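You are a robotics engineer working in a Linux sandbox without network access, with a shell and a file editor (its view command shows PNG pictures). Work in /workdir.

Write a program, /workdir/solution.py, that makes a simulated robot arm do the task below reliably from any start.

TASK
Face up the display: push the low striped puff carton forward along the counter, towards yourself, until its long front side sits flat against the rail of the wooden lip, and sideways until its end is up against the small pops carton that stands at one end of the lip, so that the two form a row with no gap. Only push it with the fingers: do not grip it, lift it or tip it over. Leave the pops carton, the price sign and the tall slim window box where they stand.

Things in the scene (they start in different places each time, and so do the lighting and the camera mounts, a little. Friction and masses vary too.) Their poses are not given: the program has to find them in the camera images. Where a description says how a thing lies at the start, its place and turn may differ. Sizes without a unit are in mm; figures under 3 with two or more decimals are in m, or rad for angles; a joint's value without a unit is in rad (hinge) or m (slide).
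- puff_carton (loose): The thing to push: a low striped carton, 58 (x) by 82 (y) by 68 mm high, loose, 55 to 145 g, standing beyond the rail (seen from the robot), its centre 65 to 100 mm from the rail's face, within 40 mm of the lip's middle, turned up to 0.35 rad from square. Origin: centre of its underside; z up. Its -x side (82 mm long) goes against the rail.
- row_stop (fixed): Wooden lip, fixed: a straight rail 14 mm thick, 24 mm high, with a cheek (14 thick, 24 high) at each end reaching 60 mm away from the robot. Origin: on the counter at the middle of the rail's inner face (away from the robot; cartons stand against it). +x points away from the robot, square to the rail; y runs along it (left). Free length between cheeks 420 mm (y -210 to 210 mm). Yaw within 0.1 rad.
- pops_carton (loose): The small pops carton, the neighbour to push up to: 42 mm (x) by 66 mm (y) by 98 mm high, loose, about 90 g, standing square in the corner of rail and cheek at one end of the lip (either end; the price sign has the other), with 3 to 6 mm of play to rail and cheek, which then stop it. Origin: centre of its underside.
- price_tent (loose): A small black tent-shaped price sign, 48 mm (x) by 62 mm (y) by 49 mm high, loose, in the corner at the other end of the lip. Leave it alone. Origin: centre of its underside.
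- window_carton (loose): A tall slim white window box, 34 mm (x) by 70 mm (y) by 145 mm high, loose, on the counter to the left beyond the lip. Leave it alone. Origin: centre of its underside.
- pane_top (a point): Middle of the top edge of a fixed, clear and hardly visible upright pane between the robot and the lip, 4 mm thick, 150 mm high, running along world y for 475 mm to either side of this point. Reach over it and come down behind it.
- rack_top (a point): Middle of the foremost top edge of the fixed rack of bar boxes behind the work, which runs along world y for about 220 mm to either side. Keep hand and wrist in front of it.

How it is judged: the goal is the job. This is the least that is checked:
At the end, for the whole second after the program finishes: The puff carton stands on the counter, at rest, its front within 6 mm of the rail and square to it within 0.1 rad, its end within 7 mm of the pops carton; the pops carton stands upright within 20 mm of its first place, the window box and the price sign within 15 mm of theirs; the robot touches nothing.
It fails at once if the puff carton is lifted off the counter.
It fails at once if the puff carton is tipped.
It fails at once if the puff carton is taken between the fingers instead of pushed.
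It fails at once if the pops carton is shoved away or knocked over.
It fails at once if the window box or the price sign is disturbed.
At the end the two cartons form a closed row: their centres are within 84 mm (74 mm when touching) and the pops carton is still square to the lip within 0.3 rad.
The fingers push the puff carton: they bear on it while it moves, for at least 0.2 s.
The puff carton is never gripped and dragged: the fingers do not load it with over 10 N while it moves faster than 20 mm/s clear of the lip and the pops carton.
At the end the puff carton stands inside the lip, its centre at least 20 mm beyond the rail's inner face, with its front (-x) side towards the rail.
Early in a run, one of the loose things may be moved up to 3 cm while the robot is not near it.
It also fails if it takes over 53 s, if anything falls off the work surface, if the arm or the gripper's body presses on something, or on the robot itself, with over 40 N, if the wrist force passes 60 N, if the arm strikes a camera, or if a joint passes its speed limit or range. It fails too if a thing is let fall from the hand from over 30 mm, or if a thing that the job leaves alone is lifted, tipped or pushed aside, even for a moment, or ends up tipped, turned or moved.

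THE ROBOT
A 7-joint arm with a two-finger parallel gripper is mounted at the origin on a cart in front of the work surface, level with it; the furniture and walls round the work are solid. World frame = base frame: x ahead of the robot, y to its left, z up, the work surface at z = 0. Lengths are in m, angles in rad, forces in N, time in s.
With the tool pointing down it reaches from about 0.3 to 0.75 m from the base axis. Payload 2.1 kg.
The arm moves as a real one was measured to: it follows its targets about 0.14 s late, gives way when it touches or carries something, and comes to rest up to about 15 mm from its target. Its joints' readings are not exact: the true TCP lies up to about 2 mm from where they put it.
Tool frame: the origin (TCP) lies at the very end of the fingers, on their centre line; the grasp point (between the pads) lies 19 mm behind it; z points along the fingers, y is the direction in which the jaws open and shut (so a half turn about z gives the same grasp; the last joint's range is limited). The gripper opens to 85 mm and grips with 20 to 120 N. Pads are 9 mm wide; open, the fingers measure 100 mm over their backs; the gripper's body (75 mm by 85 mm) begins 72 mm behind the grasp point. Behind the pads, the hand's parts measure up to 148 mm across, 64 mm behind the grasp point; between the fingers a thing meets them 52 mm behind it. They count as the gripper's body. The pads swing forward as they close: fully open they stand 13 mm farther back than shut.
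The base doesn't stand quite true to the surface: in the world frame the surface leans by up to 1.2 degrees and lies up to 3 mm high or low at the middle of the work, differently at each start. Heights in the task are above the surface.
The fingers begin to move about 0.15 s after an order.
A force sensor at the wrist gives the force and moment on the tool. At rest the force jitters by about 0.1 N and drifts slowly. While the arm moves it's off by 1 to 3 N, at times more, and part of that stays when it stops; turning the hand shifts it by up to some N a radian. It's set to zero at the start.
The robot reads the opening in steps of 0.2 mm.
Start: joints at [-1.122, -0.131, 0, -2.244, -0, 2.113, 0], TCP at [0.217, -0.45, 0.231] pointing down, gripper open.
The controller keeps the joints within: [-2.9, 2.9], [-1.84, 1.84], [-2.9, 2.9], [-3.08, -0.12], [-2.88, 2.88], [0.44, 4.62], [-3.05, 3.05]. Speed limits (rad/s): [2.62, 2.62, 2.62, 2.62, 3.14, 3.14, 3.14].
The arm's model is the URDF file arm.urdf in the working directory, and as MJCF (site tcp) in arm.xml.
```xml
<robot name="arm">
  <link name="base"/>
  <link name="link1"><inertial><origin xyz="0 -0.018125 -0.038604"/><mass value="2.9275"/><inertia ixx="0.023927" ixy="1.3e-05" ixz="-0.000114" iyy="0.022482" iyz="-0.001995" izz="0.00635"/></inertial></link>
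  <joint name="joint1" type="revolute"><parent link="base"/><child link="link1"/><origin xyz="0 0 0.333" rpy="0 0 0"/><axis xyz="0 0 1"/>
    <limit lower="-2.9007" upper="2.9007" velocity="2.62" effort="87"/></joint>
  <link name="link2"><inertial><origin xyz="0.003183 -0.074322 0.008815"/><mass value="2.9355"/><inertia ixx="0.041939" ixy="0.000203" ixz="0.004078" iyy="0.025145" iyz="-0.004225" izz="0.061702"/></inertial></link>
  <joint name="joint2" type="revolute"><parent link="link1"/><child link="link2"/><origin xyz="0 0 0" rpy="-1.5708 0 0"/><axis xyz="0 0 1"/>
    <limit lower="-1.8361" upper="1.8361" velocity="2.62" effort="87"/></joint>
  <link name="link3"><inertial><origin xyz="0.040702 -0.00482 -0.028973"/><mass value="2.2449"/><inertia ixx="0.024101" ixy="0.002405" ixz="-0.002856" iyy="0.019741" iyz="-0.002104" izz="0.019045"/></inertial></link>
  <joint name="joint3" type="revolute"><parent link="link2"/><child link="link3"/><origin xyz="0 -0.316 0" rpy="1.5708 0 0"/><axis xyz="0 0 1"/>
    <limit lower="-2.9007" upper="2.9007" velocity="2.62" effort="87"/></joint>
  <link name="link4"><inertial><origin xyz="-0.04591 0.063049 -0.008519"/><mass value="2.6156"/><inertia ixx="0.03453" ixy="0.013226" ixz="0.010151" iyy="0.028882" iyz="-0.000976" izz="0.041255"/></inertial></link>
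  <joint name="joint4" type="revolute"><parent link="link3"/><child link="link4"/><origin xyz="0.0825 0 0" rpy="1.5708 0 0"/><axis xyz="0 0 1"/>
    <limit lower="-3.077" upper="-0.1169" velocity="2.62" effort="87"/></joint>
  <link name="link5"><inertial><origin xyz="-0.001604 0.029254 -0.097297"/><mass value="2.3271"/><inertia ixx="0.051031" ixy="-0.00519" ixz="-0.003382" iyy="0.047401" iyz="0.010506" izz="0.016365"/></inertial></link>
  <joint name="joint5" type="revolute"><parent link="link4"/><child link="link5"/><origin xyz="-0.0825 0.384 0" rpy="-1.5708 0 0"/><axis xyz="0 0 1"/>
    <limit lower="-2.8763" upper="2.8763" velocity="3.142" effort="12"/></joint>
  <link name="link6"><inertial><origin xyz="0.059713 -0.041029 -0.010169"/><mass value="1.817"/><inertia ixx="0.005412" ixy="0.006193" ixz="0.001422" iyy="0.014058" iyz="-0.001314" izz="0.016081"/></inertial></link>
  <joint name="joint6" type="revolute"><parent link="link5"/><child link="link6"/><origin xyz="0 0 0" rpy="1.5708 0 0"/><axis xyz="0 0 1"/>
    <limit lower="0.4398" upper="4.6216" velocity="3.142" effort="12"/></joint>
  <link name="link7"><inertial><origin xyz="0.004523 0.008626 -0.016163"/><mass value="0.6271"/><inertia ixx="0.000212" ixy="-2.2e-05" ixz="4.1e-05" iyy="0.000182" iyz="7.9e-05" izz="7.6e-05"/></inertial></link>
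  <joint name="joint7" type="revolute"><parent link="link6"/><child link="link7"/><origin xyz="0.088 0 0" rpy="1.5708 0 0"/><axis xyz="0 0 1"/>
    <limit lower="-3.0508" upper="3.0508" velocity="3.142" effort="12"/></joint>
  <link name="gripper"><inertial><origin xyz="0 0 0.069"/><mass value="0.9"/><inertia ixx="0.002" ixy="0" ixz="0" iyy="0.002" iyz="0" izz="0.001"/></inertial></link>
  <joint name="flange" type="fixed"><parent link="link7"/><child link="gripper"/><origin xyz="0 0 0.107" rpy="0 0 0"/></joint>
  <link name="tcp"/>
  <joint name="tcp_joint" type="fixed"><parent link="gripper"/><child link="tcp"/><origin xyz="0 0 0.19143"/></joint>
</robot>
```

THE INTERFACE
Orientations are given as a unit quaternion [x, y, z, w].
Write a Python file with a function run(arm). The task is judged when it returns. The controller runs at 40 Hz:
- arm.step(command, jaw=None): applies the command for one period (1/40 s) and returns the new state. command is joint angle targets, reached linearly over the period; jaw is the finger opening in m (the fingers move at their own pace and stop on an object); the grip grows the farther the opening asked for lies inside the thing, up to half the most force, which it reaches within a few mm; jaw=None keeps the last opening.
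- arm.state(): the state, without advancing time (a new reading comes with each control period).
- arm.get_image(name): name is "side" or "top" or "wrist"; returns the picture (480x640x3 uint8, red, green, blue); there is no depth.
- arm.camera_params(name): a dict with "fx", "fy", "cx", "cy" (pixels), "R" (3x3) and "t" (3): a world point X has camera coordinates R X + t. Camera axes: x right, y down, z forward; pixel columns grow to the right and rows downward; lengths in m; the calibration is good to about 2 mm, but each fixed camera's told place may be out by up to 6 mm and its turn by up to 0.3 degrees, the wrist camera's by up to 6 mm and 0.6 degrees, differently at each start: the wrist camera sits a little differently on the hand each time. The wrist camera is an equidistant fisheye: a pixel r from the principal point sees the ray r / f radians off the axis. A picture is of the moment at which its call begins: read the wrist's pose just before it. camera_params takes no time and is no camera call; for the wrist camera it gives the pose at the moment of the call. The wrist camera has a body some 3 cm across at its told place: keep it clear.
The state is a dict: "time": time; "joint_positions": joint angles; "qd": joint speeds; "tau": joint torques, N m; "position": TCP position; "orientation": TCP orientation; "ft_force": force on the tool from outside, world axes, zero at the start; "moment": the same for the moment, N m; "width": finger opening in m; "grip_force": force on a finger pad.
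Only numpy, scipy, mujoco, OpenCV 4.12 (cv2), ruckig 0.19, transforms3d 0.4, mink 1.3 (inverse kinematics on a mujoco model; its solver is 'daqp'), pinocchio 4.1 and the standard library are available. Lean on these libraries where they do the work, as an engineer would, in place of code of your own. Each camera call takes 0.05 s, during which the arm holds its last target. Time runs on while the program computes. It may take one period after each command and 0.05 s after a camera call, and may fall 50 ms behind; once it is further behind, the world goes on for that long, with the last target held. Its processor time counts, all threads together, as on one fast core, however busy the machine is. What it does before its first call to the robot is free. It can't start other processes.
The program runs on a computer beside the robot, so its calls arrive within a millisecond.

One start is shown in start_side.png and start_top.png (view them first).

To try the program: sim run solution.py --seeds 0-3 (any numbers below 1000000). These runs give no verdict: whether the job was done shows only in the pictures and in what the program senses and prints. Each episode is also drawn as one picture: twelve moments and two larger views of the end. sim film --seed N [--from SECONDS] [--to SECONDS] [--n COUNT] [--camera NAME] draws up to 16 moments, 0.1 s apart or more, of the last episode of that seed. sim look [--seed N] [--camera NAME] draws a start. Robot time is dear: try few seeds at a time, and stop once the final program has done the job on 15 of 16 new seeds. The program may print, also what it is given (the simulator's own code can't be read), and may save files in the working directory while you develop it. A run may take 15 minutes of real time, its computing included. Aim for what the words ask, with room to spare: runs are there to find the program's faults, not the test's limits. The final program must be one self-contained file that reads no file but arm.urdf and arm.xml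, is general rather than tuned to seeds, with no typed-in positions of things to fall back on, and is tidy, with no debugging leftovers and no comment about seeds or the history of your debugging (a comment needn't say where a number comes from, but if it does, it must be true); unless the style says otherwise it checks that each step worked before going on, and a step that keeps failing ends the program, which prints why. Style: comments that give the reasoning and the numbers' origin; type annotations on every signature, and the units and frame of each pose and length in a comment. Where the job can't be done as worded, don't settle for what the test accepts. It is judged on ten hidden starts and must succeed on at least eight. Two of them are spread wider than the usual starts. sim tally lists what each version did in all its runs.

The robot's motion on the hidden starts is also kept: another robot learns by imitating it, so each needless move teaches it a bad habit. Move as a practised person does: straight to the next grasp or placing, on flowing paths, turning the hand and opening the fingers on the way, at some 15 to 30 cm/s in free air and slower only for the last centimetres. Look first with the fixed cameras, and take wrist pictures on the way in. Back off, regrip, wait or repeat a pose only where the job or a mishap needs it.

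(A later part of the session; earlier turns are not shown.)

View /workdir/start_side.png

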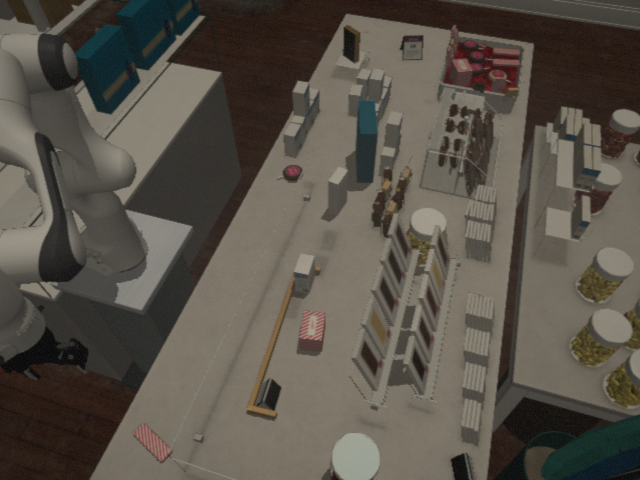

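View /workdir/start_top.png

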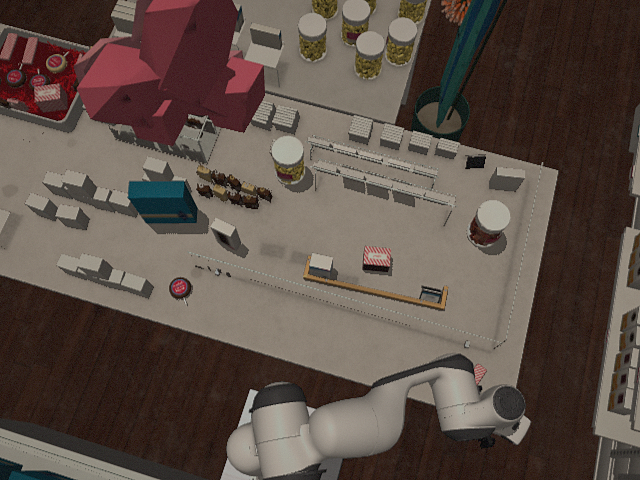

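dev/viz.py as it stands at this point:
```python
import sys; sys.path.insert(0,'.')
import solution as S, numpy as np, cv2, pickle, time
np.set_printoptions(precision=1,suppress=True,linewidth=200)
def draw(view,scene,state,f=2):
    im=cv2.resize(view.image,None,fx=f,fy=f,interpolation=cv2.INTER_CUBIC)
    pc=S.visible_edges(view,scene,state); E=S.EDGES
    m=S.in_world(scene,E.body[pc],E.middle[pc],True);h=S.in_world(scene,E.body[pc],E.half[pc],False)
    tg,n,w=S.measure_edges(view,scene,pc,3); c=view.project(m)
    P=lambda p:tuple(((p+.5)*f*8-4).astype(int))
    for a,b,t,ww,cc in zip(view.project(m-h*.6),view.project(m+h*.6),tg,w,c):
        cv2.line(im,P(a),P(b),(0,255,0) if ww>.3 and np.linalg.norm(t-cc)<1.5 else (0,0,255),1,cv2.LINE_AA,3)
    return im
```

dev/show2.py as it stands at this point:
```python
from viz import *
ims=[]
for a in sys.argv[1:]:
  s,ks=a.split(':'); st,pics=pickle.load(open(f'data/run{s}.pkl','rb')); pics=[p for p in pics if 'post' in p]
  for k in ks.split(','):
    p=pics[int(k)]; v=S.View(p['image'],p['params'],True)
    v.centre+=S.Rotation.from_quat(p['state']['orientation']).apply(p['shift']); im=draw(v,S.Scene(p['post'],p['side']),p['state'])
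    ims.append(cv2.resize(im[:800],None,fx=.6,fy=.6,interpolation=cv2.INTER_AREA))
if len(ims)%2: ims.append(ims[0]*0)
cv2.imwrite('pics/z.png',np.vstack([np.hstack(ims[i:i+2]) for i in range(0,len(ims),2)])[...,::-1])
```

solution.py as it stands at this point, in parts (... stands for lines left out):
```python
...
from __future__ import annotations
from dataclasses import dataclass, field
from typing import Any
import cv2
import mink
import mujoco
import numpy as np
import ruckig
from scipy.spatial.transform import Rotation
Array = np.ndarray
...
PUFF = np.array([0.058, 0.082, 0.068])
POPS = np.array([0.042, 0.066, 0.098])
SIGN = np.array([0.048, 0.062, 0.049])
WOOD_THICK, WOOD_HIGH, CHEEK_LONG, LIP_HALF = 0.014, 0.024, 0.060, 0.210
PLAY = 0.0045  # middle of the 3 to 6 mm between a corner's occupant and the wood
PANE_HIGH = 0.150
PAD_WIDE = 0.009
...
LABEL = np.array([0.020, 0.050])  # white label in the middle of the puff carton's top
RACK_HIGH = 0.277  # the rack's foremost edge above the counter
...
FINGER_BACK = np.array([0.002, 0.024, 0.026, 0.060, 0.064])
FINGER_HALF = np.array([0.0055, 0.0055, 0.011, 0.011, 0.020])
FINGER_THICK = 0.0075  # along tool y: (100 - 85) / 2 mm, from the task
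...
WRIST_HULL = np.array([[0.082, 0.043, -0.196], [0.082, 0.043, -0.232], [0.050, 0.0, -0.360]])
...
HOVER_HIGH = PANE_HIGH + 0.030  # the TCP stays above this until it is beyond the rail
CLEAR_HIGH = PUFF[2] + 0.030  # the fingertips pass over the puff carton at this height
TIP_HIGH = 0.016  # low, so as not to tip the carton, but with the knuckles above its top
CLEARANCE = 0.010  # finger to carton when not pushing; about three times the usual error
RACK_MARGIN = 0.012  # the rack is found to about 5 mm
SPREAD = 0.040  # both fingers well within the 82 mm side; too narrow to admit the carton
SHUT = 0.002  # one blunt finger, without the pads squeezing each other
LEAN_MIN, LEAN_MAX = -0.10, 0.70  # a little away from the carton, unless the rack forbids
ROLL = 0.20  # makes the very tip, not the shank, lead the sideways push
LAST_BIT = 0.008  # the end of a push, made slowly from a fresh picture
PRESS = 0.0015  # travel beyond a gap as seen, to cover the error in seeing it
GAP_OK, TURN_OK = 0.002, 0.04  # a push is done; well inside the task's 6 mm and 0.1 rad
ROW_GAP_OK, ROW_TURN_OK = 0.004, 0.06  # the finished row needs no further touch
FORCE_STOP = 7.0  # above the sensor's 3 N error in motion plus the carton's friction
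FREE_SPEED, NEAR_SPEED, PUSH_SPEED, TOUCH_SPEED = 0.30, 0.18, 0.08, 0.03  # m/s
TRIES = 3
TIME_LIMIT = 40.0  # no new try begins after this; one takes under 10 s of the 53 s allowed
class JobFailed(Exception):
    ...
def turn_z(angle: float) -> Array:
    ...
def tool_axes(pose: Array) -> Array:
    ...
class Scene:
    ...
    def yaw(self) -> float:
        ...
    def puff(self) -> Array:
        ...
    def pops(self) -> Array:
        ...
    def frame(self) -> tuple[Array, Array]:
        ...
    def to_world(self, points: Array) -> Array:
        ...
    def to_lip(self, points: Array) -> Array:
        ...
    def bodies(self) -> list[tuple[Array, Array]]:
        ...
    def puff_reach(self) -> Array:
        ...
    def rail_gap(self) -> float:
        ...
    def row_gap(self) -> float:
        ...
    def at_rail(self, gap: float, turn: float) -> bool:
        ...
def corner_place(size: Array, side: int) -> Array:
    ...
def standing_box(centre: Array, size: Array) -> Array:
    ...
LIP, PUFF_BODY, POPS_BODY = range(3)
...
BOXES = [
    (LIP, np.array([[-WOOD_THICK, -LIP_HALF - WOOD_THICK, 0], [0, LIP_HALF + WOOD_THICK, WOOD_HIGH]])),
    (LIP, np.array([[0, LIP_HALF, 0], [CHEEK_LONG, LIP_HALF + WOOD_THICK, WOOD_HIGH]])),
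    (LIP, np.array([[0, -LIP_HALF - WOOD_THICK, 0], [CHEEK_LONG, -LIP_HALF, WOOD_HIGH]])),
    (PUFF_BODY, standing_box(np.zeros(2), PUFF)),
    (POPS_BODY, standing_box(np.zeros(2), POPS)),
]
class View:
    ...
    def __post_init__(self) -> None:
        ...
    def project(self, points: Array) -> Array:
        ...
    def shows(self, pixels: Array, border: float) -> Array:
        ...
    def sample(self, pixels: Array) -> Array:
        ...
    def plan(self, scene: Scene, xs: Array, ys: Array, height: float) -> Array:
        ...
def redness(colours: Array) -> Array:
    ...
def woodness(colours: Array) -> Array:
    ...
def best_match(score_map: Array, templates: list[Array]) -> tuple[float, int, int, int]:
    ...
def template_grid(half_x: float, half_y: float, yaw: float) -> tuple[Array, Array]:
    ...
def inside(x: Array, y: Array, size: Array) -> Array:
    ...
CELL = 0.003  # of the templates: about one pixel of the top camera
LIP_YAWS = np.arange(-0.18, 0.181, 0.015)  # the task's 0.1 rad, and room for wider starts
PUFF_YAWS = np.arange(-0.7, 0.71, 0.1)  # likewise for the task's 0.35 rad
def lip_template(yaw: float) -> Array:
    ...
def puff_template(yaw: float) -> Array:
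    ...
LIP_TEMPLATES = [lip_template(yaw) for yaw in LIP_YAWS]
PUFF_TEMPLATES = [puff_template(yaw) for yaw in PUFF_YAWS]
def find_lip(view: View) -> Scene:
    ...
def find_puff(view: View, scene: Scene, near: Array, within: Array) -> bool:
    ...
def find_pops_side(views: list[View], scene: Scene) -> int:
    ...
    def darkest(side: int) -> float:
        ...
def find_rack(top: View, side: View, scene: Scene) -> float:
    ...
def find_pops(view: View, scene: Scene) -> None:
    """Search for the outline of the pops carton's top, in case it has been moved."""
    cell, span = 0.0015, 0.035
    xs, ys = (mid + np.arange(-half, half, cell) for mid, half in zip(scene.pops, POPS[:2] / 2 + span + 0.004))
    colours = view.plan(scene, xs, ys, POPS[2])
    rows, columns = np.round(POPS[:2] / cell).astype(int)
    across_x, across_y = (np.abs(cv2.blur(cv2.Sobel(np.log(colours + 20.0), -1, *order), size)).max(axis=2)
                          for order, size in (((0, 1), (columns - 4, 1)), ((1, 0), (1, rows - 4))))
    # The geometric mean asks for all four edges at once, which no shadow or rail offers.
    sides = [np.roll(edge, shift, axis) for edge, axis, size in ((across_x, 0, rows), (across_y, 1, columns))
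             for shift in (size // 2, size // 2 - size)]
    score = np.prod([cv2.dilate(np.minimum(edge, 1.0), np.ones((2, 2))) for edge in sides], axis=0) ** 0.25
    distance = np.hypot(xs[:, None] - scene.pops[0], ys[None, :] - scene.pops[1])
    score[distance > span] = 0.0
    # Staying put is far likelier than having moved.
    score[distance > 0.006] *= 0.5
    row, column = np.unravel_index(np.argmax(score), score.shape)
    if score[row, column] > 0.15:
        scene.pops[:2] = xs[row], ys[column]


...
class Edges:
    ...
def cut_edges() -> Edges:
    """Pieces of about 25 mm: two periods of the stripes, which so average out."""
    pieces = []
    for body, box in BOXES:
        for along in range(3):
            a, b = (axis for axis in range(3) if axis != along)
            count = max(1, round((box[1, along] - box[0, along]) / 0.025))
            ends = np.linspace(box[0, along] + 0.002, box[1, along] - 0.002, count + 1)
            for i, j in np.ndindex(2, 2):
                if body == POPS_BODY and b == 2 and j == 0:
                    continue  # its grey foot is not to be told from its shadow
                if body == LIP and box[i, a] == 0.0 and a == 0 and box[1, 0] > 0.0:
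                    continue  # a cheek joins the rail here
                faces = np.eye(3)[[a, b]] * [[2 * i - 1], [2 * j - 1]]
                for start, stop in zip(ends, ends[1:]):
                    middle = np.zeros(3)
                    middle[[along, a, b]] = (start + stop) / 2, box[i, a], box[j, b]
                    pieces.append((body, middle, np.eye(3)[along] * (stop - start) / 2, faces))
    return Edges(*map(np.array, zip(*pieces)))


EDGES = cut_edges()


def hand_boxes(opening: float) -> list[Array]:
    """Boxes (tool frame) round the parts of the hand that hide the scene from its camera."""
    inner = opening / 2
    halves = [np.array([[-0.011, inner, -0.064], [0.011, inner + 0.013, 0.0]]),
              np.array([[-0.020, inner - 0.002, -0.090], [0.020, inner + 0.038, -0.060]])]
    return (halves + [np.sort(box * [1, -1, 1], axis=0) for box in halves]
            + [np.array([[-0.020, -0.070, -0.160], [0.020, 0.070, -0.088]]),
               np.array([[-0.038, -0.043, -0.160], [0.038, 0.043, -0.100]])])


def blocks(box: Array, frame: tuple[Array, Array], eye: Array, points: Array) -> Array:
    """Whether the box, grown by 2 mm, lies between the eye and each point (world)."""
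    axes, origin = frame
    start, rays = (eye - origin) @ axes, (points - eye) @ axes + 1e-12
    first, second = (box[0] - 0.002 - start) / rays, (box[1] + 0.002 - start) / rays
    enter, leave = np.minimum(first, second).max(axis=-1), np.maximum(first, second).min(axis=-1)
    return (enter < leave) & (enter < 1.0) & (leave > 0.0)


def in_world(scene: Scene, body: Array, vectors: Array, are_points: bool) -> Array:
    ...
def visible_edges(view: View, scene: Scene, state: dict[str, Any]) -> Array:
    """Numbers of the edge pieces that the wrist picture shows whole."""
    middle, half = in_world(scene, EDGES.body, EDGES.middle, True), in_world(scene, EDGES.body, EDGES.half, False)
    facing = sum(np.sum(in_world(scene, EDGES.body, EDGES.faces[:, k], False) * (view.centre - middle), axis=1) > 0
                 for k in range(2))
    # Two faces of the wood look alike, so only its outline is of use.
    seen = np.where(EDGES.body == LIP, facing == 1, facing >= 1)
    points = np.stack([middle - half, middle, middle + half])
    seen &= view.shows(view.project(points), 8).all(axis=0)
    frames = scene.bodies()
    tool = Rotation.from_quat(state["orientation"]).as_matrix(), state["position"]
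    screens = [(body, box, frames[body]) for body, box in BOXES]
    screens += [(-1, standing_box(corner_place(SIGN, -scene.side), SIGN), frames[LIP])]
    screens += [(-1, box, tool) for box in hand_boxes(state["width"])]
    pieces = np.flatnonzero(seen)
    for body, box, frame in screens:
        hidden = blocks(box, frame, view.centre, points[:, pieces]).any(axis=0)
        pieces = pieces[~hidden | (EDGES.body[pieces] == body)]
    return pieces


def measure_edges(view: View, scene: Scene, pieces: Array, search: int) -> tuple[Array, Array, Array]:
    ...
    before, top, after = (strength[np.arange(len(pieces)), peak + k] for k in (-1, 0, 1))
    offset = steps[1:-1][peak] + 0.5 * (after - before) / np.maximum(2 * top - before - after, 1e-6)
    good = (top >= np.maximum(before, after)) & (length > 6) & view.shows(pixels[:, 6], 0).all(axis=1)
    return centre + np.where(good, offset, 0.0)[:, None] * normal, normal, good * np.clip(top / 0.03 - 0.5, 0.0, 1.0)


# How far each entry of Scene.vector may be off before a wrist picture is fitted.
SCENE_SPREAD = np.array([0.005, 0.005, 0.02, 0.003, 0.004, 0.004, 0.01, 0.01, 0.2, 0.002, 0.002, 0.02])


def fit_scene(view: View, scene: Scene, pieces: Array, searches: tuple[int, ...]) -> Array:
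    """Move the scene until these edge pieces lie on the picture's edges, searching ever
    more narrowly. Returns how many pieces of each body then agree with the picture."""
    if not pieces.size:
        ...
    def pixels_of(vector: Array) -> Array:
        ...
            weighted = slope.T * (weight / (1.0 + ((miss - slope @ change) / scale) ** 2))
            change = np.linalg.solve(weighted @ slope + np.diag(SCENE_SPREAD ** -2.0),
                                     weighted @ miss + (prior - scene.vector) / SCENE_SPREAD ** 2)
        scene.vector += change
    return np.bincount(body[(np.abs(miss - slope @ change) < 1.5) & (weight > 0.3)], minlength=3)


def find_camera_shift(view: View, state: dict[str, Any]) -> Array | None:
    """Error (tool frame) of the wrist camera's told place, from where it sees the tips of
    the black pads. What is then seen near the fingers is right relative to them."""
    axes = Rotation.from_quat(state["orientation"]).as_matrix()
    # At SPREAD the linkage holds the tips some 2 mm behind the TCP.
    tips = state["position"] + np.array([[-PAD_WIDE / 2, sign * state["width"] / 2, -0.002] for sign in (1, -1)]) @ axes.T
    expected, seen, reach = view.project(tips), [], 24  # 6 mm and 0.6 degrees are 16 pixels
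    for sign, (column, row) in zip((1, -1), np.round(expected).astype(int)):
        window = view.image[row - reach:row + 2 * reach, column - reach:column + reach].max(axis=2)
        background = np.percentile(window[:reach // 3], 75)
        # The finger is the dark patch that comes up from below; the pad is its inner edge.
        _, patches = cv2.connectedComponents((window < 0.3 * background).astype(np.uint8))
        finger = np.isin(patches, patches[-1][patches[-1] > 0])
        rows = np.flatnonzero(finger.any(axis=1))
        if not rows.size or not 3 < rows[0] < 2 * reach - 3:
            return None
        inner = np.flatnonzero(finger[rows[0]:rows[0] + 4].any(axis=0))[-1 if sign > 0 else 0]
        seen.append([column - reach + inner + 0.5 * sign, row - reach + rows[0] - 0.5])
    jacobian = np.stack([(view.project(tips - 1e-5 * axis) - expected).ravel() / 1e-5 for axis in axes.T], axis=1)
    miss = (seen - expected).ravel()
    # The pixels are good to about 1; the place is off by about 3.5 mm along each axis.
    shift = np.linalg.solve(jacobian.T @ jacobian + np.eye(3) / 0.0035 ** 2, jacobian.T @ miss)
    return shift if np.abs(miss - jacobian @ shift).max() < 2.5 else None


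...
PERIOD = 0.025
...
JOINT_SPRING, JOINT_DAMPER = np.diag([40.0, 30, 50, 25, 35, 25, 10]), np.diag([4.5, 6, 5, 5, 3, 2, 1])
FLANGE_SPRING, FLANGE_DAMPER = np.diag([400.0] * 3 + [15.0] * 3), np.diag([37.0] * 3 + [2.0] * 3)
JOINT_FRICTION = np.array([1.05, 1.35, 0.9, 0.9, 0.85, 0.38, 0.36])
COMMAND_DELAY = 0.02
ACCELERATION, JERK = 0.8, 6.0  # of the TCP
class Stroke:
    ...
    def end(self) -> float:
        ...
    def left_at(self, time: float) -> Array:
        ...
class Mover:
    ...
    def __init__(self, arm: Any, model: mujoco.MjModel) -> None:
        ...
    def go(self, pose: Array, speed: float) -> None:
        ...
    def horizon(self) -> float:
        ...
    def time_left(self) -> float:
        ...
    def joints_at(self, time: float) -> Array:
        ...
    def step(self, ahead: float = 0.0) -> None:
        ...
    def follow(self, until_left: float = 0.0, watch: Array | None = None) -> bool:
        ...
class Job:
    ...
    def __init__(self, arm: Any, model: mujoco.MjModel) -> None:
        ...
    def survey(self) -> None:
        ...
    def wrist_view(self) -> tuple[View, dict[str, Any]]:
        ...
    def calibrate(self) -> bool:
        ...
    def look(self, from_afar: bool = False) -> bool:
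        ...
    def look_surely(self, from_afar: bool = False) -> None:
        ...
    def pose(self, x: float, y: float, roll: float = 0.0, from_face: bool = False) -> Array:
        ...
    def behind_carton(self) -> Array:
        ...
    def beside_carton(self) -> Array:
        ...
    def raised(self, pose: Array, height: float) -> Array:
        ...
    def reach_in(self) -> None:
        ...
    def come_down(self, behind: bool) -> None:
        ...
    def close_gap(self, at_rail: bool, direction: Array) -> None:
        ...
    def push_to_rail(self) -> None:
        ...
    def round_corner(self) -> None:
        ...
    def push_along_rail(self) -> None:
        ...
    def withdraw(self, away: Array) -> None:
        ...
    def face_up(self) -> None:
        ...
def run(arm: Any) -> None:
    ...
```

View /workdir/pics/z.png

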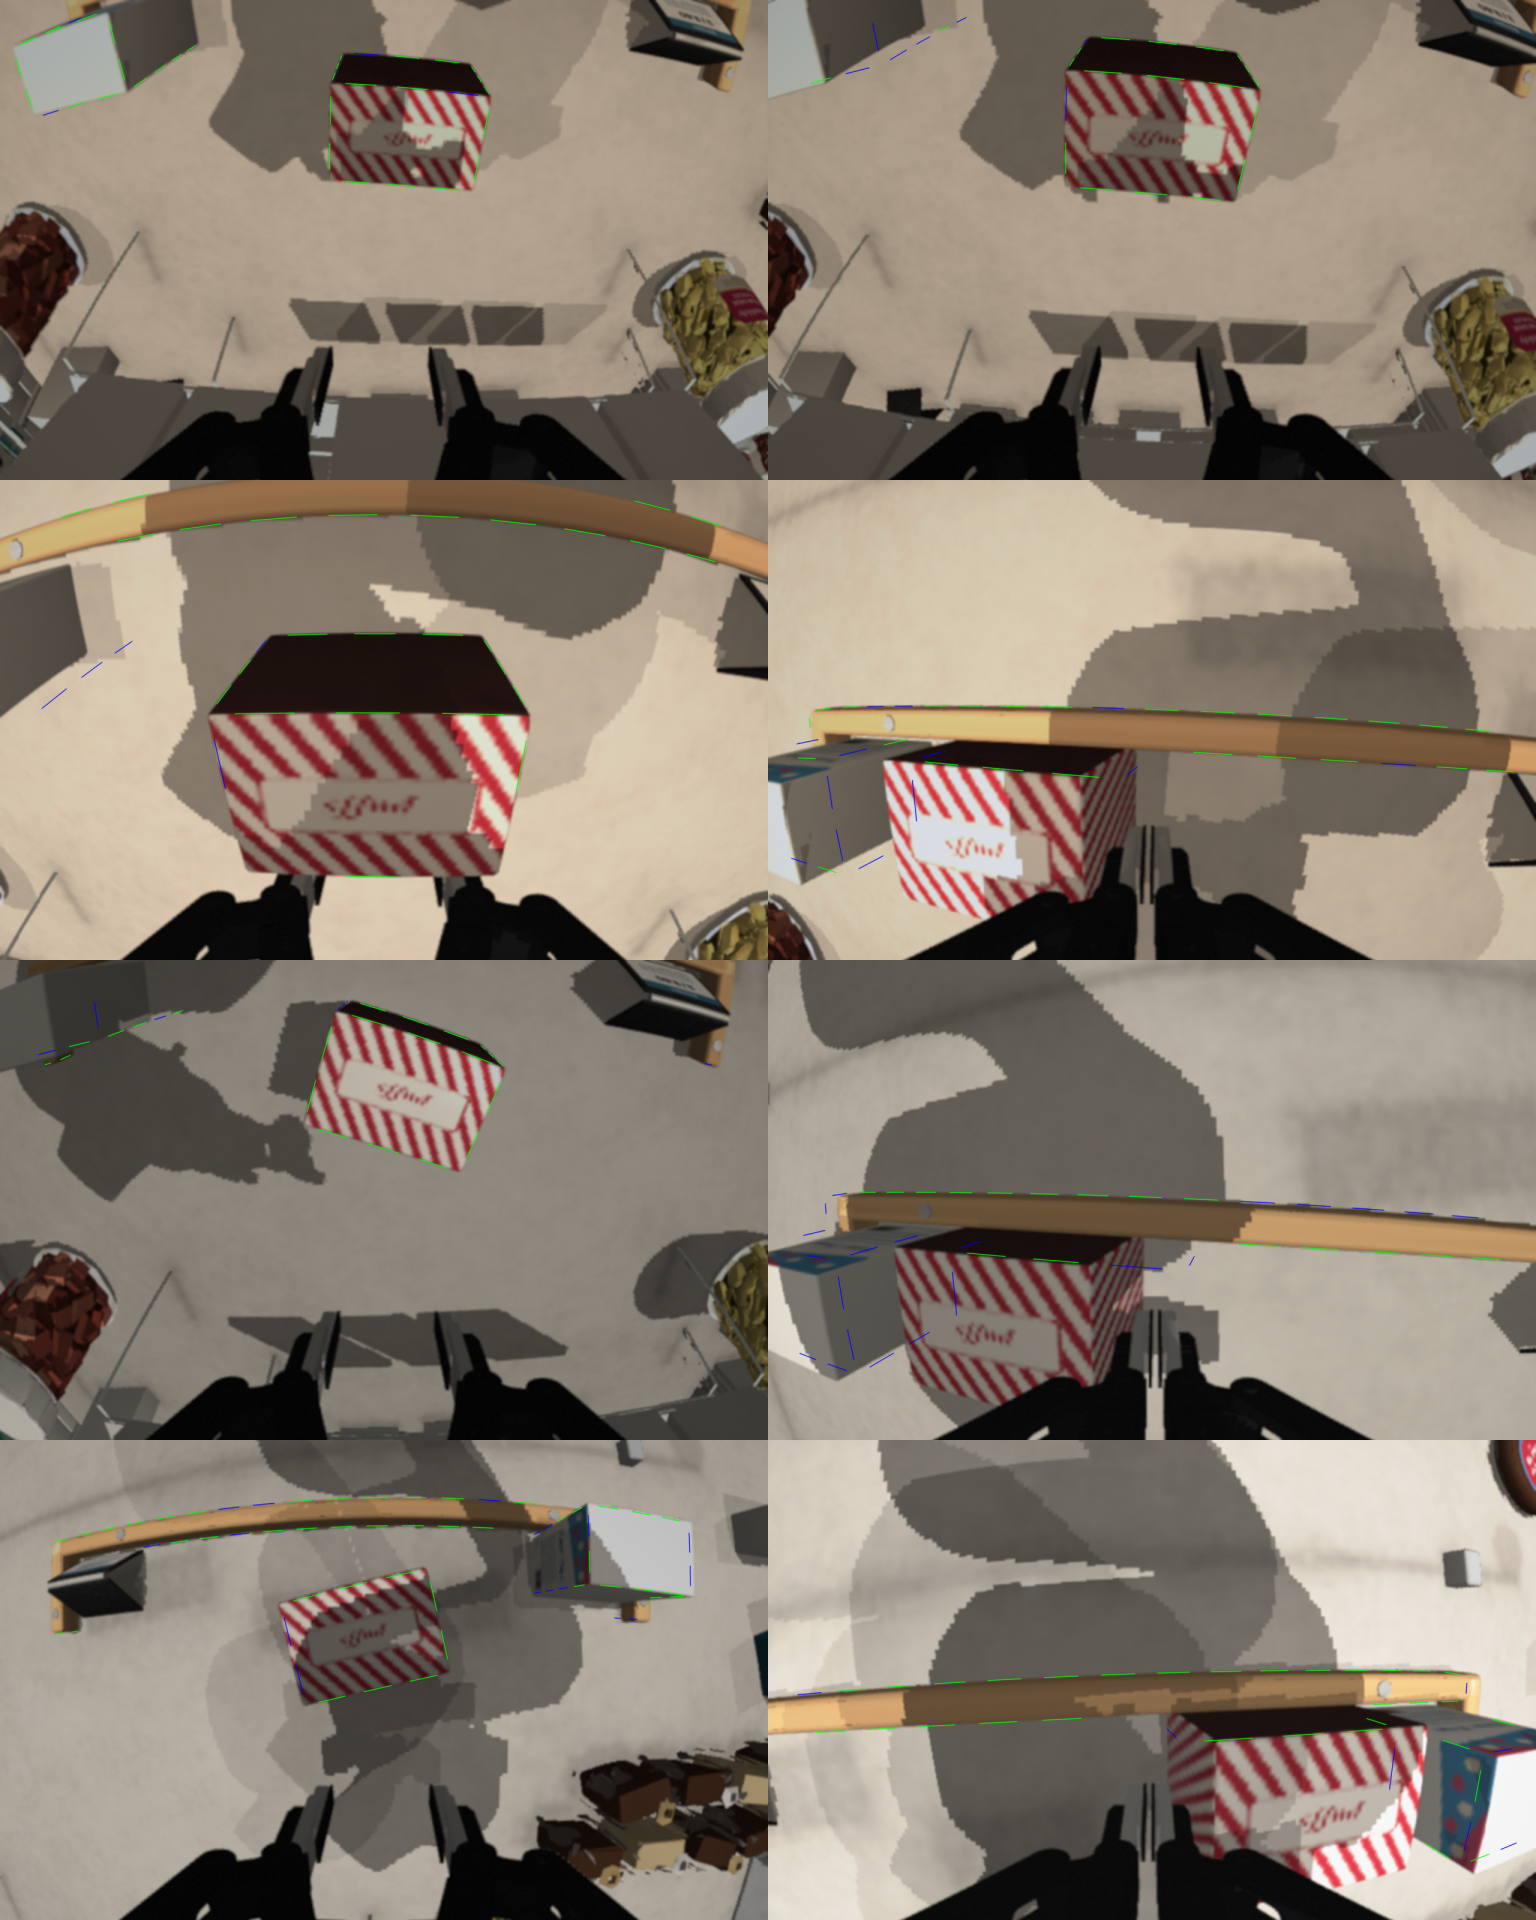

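```bash
cd /workdir; cat > dev/watch.py <<'E'
import numpy as np, cv2
def run(arm):
    q=arm.state()['joint_positions']; p=arm.camera_params('top'); prev=None
    while arm.state()['time']<7:
        im=cv2.GaussianBlur(arm.get_image('top'),(5,5),0).astype(int)
        if prev is not None:
            m=abs(im-prev).max(2)>30
            if m.sum()>15:
                v,u=np.nonzero(m); d=p['R'].T@[(u.mean()-p['cx'])/p['fx'],(v.mean()-p['cy'])/p['fy'],1]; o=-p['R'].T@p['t']
                t=arm.state()['time']; print('%.1f'%t,m.sum(),(o+d*(0.05-o[2])/d[2]).round(3))
                a,b=int(v.mean()),int(u.mean()); cv2.imwrite('data/mv_%d_%d_%d.png'%(a,b,t*10),np.hstack([x[max(a-50,0):a+50,max(b-60,0):b+60,::-1] for x in(prev,im)]).astype(np.uint8))
        prev=im
        for i in range(26): arm.step(q)
E
sim run dev/watch.py --seeds 0-9 | grep -v "peaks\|drawn"
```

```text
seed 0: ran (8.3 s)
seed 1: ran (8.3 s)
seed 2: ran (8.3 s)
seed 3: ran (8.3 s)
seed 4: ran (8.3 s)
seed 5: ran (8.3 s)
seed 6: ran (8.3 s)
seed 7: ran (8.3 s)
seed 8: ran (8.3 s)
seed 9: ran (8.3 s)
10 run
```

```bash
cd /workdir; python - <<'E'
s=open('solution.py').read()
a=s.index("def hand_boxes"); b=s.index("def blocks")
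s=s[:a]+'''def hand_boxes(opening: float) -> list[Array]:
    """Boxes (tool frame) for the parts of the hand that hide the scene from its camera:
    fingertips, shanks, knuckles, outer links and palm, as measured in its pictures."""
    inner = opening / 2
    halves = [np.array([[-0.005, inner, -0.026], [0.005, inner + FINGER_THICK, -0.002]]),
              np.array([[-0.010, inner, -0.066], [0.010, inner + 0.012, -0.026]]),
              np.array([[-0.016, inner, -0.090], [0.016, inner + 0.030, -0.068]]),
              np.array([[-0.016, inner, -0.105], [0.016, 0.35 * inner + 0.042, -0.084]])]
    return (halves + [np.sort(box * [1, -1, 1], axis=0) for box in halves]
            + [np.array([[-0.020, -0.065, -0.160], [0.020, 0.065, -0.100]])])


'''+s[b:]
s=s.replace('''grown by 2 mm''','''grown by 1 mm''').replace("(box[0] - 0.002 - start) / rays, (box[1] + 0.002 - start)","(box[0] - 0.001 - start) / rays, (box[1] + 0.001 - start)")
s=s.replace('''"""Pieces of about 25 mm: two periods of the stripes, which so average out."""''','''"""Pieces of about 25 mm; on the puff carton, which the hand often half hides, of one
    period of its stripes (13 mm), so that these still average out."""''')
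s=s.replace("round((box[1, along] - box[0, along]) / 0.025))","round((box[1, along] - box[0, along]) / (0.013 if body == PUFF_BODY else 0.025)))")
s=s.replace('''    points = np.stack([middle - half, middle, middle + half])
''','''    points = np.stack([middle - 0.8 * half, middle, middle + 0.8 * half])
''')
a=s.index("def find_camera_shift"); b=s.index("# ----",a)
s=s[:a]+'''def steepest(profile: Array) -> float:
    """Where a short profile of brightness changes most, to a fraction of a pixel."""
    slope = np.diff(profile) ** 2
    return float(slope @ (np.arange(slope.size) + 0.5) / (slope.sum() + 1e-9))


def find_camera_shift(view: View, state: dict[str, Any]) -> Array | None:
    """Error (tool frame) of the wrist camera's told place, from where it sees the tips of
    the black pads. What is then seen near the fingers is right relative to them."""
    axes = Rotation.from_quat(state["orientation"]).as_matrix()
    # Per pad: its corner nearest the camera gives a row, the middle of its end a column.
    # At SPREAD the linkage holds the tips some 2 mm behind the TCP.
    tips = state["position"] + np.array([[[x, sign * state["width"] / 2, -0.002] for x in (0.0, -PAD_WIDE / 2)]
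                                         for sign in (1, -1)]) @ axes.T

    def pixels_for(shift: Array) -> Array:
        return np.diagonal(view.project(tips - axes @ shift), axis1=1, axis2=2)

    expected, seen, reach = pixels_for(np.zeros(3)), [], 24  # 6 mm and 0.6 degrees are 16 pixels
    for sign, (column, row) in zip((1, -1), np.round(expected).astype(int)):
        window = view.image[row - reach:row + 2 * reach, column - reach:column + reach].max(axis=2).astype(float)
        background = np.percentile(window[:reach // 3], 75)
        # The finger is the dark patch that comes up from below; the pad is its inner edge.
        _, patches = cv2.connectedComponents((window < 0.3 * background).astype(np.uint8))
        finger = np.isin(patches, patches[-1][patches[-1] > 0])
        top = np.argmax(finger.any(axis=1))
        if not 4 < top < 2 * reach - 4:
            return None
        inner = np.flatnonzero(finger[top:top + 10].any(axis=0))[-1 if sign > 0 else 0]
        if not 4 < inner < 2 * reach - 4:
            return None
        across = window[top + 4:top + 11, inner - 3:inner + 4].mean(axis=0)
        down = window[top - 4:top + 3, inner - sign * np.arange(1, 4)].mean(axis=1)
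        seen.append([column - reach + inner - 3 + steepest(across), row - reach + top - 4 + steepest(down)])
    jacobian = np.stack([(pixels_for(1e-5 * unit) - expected).ravel() / 1e-5 for unit in np.eye(3)], axis=1)
    miss = (seen - expected).ravel()
    # The pixels are good to about a half; the place is off by about 3 mm along each axis.
    shift = np.linalg.solve(jacobian.T @ jacobian + np.eye(3) * (0.5 / 0.003) ** 2, jacobian.T @ miss)
    return shift if np.abs(miss - jacobian @ shift).max() < 2.0 else None


'''+s[b:]
s=s.replace('''    cell, span = 0.0015, 0.035
''','''    cell, span = 0.0015, 0.035
    corners = [[*(scene.pops[:2] + signs * POPS[:2] / 2), POPS[2]] for signs in 2 * np.array(list(np.ndindex(2, 2))) - 1]
    if not view.shows(view.project(scene.to_world(np.array(corners))), 10).all():
        return
''')
s=s.replace("np.array([0.005, 0.005, 0.02, 0.003, 0.004, 0.004, 0.01, 0.01, 0.2, 0.002, 0.002, 0.02])","np.array([0.005, 0.003, 0.02, 0.002, 0.004, 0.004, 0.02, 0.02, 0.3, 0.0015, 0.0015, 0.02])")
open('solution.py','w').write(s)
E
cat > dev/replay.py <<'E'
from viz import *
m=S.mujoco.MjModel.from_xml_path('arm.xml')
class A:
    def state(s): return s.p['state']
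    def get_image(s,c):
        if c!='wrist': return s.f[c]['image']
        return s.p['image']
    def camera_params(s,c): return s.p['params'] if c=='wrist' else s.f[c]['params']
_fit=S.fit_scene
def fit(v,sc,pc,se):
    r=_fit(v,sc,pc,se); global last; last=(r,np.bincount(S.EDGES.body[pc],minlength=3)); return r
S.fit_scene=fit
def start(seed):
    st,pics=pickle.load(open(f'data/run{seed}.pkl','rb')); a=A(); a.f={p['cam']:p for p in pics[:2]}; a.p=pics[0]
    j=S.Job(a,m); j.mover.step=lambda **k:0; j.survey(); return a,j,pics
if __name__=='__main__':
  ims=[]
  for arg in sys.argv[1:]:
    seed,*show=arg.split(':'); a,j,pics=start(seed); print('seed',seed,j.scene.vector*1e3); k=0
    for p in pics[2:]:
        a.p=p
        if 'post' not in p: print(j.calibrate(),j.camera_shift*1e3); continue
        ok=j.look(p['afar']); sc=j.scene; lean=-(S.Rotation.from_quat(p['state']['orientation'])*S.Rotation.from_euler('x',np.pi)).as_euler('ZYX')[1]
        print(k,int(ok),sc.vector*1e3,'rel',(j.seen_from-np.r_[sc.puff[:2],0])*1e3,'lean %.2f gap %.1f %.1f'%(lean,sc.rail_gap()*1e3,sc.row_gap()*1e3),*last)
        if show and str(k) in show[0].split(','): ims.append(cv2.resize(draw(j.wrist_view()[0],sc,a.state())[:800],None,fx=.7,fy=.7,interpolation=cv2.INTER_AREA))
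        k+=1
  if ims:
    if len(ims)%2: ims.append(ims[0]*0)
    cv2.imwrite('pics/z.png',np.vstack([np.hstack(ims[i:i+2]) for i in range(0,len(ims),2)])[...,::-1])
E
python dev/replay.py 1:5 2:8,9 7:6,7 8:10
```

View /workdir/pics/z.png

```text
seed 1 [ 529.     9.    90.     0.     0.     0.    76.    -6.  -100.    25.5  172.5    0. ]
True [-1.8 -4.4  2.6]
0 1 [534.1   1.9  86.2  -2.7  -4.9  -0.4  76.9  -6.8 -63.5  26.6 175.4   0.5] rel [ 30.3  -6.2 170.7] lean -0.08 gap 47.9 108.2 [25 21 17] [35 36 18]
1 1 [533.5  -0.1  85.1  -4.5  -9.7   0.8  77.6  -5.1 -62.3  26.9 178.4  -9.4] rel [ 45.3   8.2 136.3] lean -0.08 gap 48.6 109.4 [32 17 17] [35 20 21]
2 1 [533.9  -0.4  83.5  -2.4 -14.8   0.3  53.2  -6.8  11.   26.7 178.3 -10.2] rel [35.9 -0.7 13.1] lean -0.09 gap 24.2 111.1 [23 28  3] [28 32  4]
3 1 [534.   -1.9  82.6  -1.8 -14.5   0.3  29.4  -4.4  -0.8  26.4 177.9 -14.9] rel [35.6 -0.8 12.6] lean -0.10 gap 0.4 108.3 [28 17  3] [28 22  4]
4 1 [534.3  -0.2  81.   -2.  -13.1   2.2  29.6  81.4   0.7  26.8 177.9   0.6] rel [  7.7 -50.8  14.8] lean -0.10 gap 0.6 22.5 [26 21  8] [30 21  9]
5 1 [534.1   1.7  80.1  -2.3 -12.7   3.2  29.7 102.7   5.5  26.5 178.7   7.3] rel [  7.  -51.   14.8] lean -0.10 gap 0.7 2.0 [21 18  9] [24 18  9]
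6 1 [534.6   2.5  83.2  -3.6 -11.7   4.3  29.6 102.9   5.2  26.4 178.5   5.6] rel [  4.5 -59.7 115.8] lean -0.10 gap 0.6 1.6 [29 21 15] [35 28 15]
seed 2 [ 586.   -78.   -90.     0.     0.     0.    85.    15.  -300.    25.5 -172.5    0. ]
True [-3.7  0.6  0.9]
0 1 [ 582.9  -75.   -92.4   -5.9    1.1    1.6   87.    13.4 -316.6   25.1 -176.1   -5.2] rel [ 62.  -19.9 172.8] lean 0.31 gap 58.0 115.5 [ 8 25 10] [10 36 18]
1 1 [ 581.6  -77.   -93.6   -6.3    1.2    1.5   87.7   14.8 -316.    26.2 -176.7  -11.6] rel [ 76.   -7.1 136.4] lean 0.32 gap 58.7 117.5 [ 3 27  7] [ 4 36  7]
2 1 [ 581.5  -77.   -93.6   -4.9   -0.4    3.7   87.9   13.4 -316.7   26.2 -176.7  -11.6] rel [73.7 -7.2 26.3] lean 0.30 gap 58.9 116.1 [ 0 33  1] [ 0 36  1]
3 1 [ 581.   -77.2  -91.2   -5.4   -0.2    5.5   88.2   13.7 -320.7   25.9 -176.8   -9.9] rel [60.7 -7.5 22.6] lean 0.23 gap 59.2 116.4 [ 3 32  1] [ 3 36  1]
4 1 [ 581.   -77.5  -91.9   -5.7   -0.4    6.9   82.3   13.3 -258.3   26.8 -176.8  -14.7] rel [50.4 -6.5 22.7] lean 0.16 gap 53.3 116.1 [14 31  1] [18 34  2]
5 1 [ 581.1  -79.4  -95.3   -6.2   -0.1    7.5   71.7   12.7 -166.8   26.3 -177.3  -13.2] rel [44.8 -3.5 21.7] lean 0.09 gap 42.7 116.0 [21 28  3] [27 34  3]
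6 1 [ 581.   -80.1  -93.9   -6.5    0.4    7.9   54.     8.8   -8.1   26.  -177.5  -12.5] rel [36.2  0.7 18. ] lean -0.03 gap 25.0 112.4 [30 26  4] [30 32  4]
7 1 [ 581.6  -79.6  -95.3   -5.7    1.2    8.1   29.2    7.8   -1.1   25.6 -177.4   -8.7] rel [35.3  0.9 14.4] lean -0.10 gap 0.2 111.1 [21 21  2] [23 26  4]
8 1 [ 582.   -80.8  -96.4   -7.6    2.5    8.8   29.2  -62.2   -0.4   25.6 -177.8   -1.2] rel [ 8.6 51.2 16.9] lean -0.10 gap 0.2 41.6 [19 20  5] [27 22  7]
9 1 [ 582.7  -81.5  -97.8   -8.     3.2    8.9   29.2  -90.9    0.4   26.1 -177.9    1.2] rel [ 6.5 51.4 17.4] lean -0.10 gap 0.2 13.0 [16 22  8] [25 22  9]
10 1 [ 582.3  -81.7  -96.8   -8.3    5.     8.3   29.6  -90.9   -0.8   26.5 -178.    -0.1] rel [ 6.4 51.6 17.6] lean -0.10 gap 0.6 13.1 [25 21  8] [30 21  9]
11 1 [ 582.4  -82.   -96.6   -8.7    7.1    7.5   29.7  -91.    -1.9   26.6 -178.1   -1.7] rel [ 6.2 51.9 17.9] lean -0.10 gap 0.7 13.2 [28 19  8] [30 21  9]
seed 7 [523.  147.  -60.    0.    0.    0.   76.   30.  300.   25.5 172.5   0. ]
True [-0.3 -2.   1.6]
0 1 [518.9 148.2 -51.4  -1.8  -3.5   4.8  75.3  28.2 223.2  25.1 176.3   4.8] rel [ 53.8  -5.5 168.9] lean -0.08 gap 46.3 74.0 [34 20 12] [35 20 21]
1 1 [518.7 148.1 -52.7  -2.6  -6.7   9.9  75.8  28.5 219.   24.6 177.3 -10.4] rel [ 62.5  10.5 133.6] lean -0.08 gap 46.8 74.8 [31 20 14] [33 20 21]
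2 1 [517.8 148.3 -53.7   1.2  -4.8  10.7  76.1  27.3 220.1  24.7 177.3 -10.1] rel [55.4  8.1  9.6] lean -0.10 gap 47.1 76.1 [12 19  3] [19 20  7]
3 1 [520.  147.5 -50.3   1.2  -4.5  10.6  74.4  27.7 209.9  24.3 177.2 -11.8] rel [42.7  7.1  8. ] lean -0.10 gap 45.4 75.4 [13 18  2] [26 20  6]
4 1 [518.9 144.9 -60.3   0.9  -5.7  11.   53.2  34.6  18.6  25.1 176.5  -7.7] rel [36.7  4.8  9.7] lean -0.10 gap 24.2 67.9 [18 31  5] [26 36  6]
5 1 [519.  144.  -58.1   0.7  -3.6  11.2  28.7  35.    7.   25.  176.2  -9.1] rel [36.6  4.2 10. ] lean -0.09 gap -0.3 67.2 [19 24  5] [21 26  7]
6 1 [519.8 145.5 -65.2   1.6  -1.1  12.8  28.1  79.    2.8  24.7 176.6 -11.7] rel [  9. -50.   9.] lean -0.10 gap -0.9 23.6 [11 18  4] [25 23  5]
7 1 [520.  146.3 -62.9   1.5   0.1  15.1  28.1  96.4   1.8  25.1 176.1 -13.5] rel [  7.4 -50.3   8.9] lean -0.10 gap -0.9 5.7 [14 19  4] [24 21  6]
8 1 [520.1 146.4 -61.1   1.3   0.6  16.4  25.3  95.8 -85.4  25.5 175.7  -9.1] rel [ 10.1 -49.9   9. ] lean -0.10 gap -3.7 5.9 [15  9  5] [25 21  6]
9 1 [520.3 146.5 -60.3   1.1   1.   17.4  25.2  95.4 -88.1  25.5 175.5  -6.2] rel [ 10.1 -49.7   9.2] lean -0.10 gap -3.8 6.1 [16 11  6] [25 21  6]
seed 8 [ 601.   -51.    60.     0.     0.     0.    97.    -9.  -100.    25.5 -172.5    0. ]
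True [-1.1 -2.2  2.1]
0 1 [ 607.1  -49.8   49.4   -3.8    0.4    1.3   96.7   -6.2  -95.5   25.6 -172.2    1.9] rel [ 50.  -14.3 170.8] lean 0.45 gap 67.7 92.0 [ 1 23 10] [ 1 36 13]
1 1 [ 606.9  -50.8   48.6   -4.7    1.3    1.5   96.7   -6.1  -95.9   25.6 -172.5   -0.4] rel [ 66.2  -2.7 134.8] lean 0.46 gap 67.7 92.4 [ 1 31  6] [ 1 36  6]
2 1 [ 606.8  -50.8   48.8   -2.6   -1.4    3.    96.6   -7.4  -96.8   25.6 -172.5   -0.4] rel [72.3 -0.9 34.3] lean 0.50 gap 67.6 91.0 [ 0 34  0] [ 0 36  0]
3 1 [ 605.9  -50.9   46.6   -2.7   -1.8    4.    97.3   -7.1  -95.    25.5 -172.5   -0. ] rel [60.4  0.3 29.7] lean 0.43 gap 68.3 91.4 [ 0 32  1] [ 0 34  1]
4 1 [ 605.5  -51.5   45.4   -2.7   -1.9    4.4   88.   -10.   -11.9   26.2 -172.6   -4.4] rel [53.1  2.2 27.6] lean 0.35 gap 59.0 88.6 [ 4 30  2] [ 4 32  2]
5 1 [ 605.8  -51.3   44.8   -2.7   -1.7    4.7   74.8  -10.6    5.5   25.8 -172.6   -1.7] rel [49.6  2.7 25.4] lean 0.28 gap 45.8 88.0 [14 32  3] [15 32  3]
6 1 [ 605.7  -50.8   44.4   -2.5   -1.3    4.8   62.6  -10.7    5.2   25.5 -172.5    0.7] rel [46.8  2.8 21.8] lean 0.20 gap 33.6 87.7 [23 29  3] [23 32  4]
7 1 [ 605.6  -50.2   43.6   -2.5   -1.4    5.    51.3  -11.5    6.4   25.4 -172.3    2.6] rel [43.8  2.6 19. ] lean 0.13 gap 22.3 86.8 [25 32  4] [25 32  5]
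8 1 [ 606.2  -50.4   43.6   -2.8    1.4    5.2   30.6  -11.6    4.6   25.1 -172.4    4.5] rel [40.2  2.7 15. ] lean 0.06 gap 1.6 86.8 [27 20  4] [28 24  5]
9 1 [ 605.7  -50.2   44.7   -3.3    2.8    4.2   29.6  -55.1   -1.2   24.9 -172.2   18.7] rel [ 9.9 50.9 16.3] lean -0.10 gap 0.6 43.1 [26 20  5] [29 22  5]
10 1 [ 606.1  -52.3   44.9   -3.2    2.8    3.3   29.5  -67.9   -0.7   26.  -172.7    6.5] rel [ 7.9 50.9 16. ] lean -0.10 gap 0.5 30.8 [22 20  6] [27 22  9]
11 1 [ 606.1  -53.    44.4   -3.5    3.8    2.6   29.7  -67.3   -1.4   26.4 -172.9    1.4] rel [ 7.7 51.1 16.2] lean -0.10 gap 0.7 31.6 [27 20  7] [31 21  9]
12 1 [ 606.2  -52.7   44.4   -4.     5.4    2.    29.8  -68.    -1.5   26.5 -173.3   -2.6] rel [ 7.6 51.5 16.6] lean -0.10 gap 0.8 31.3 [28 19  6] [31 21 10]
```

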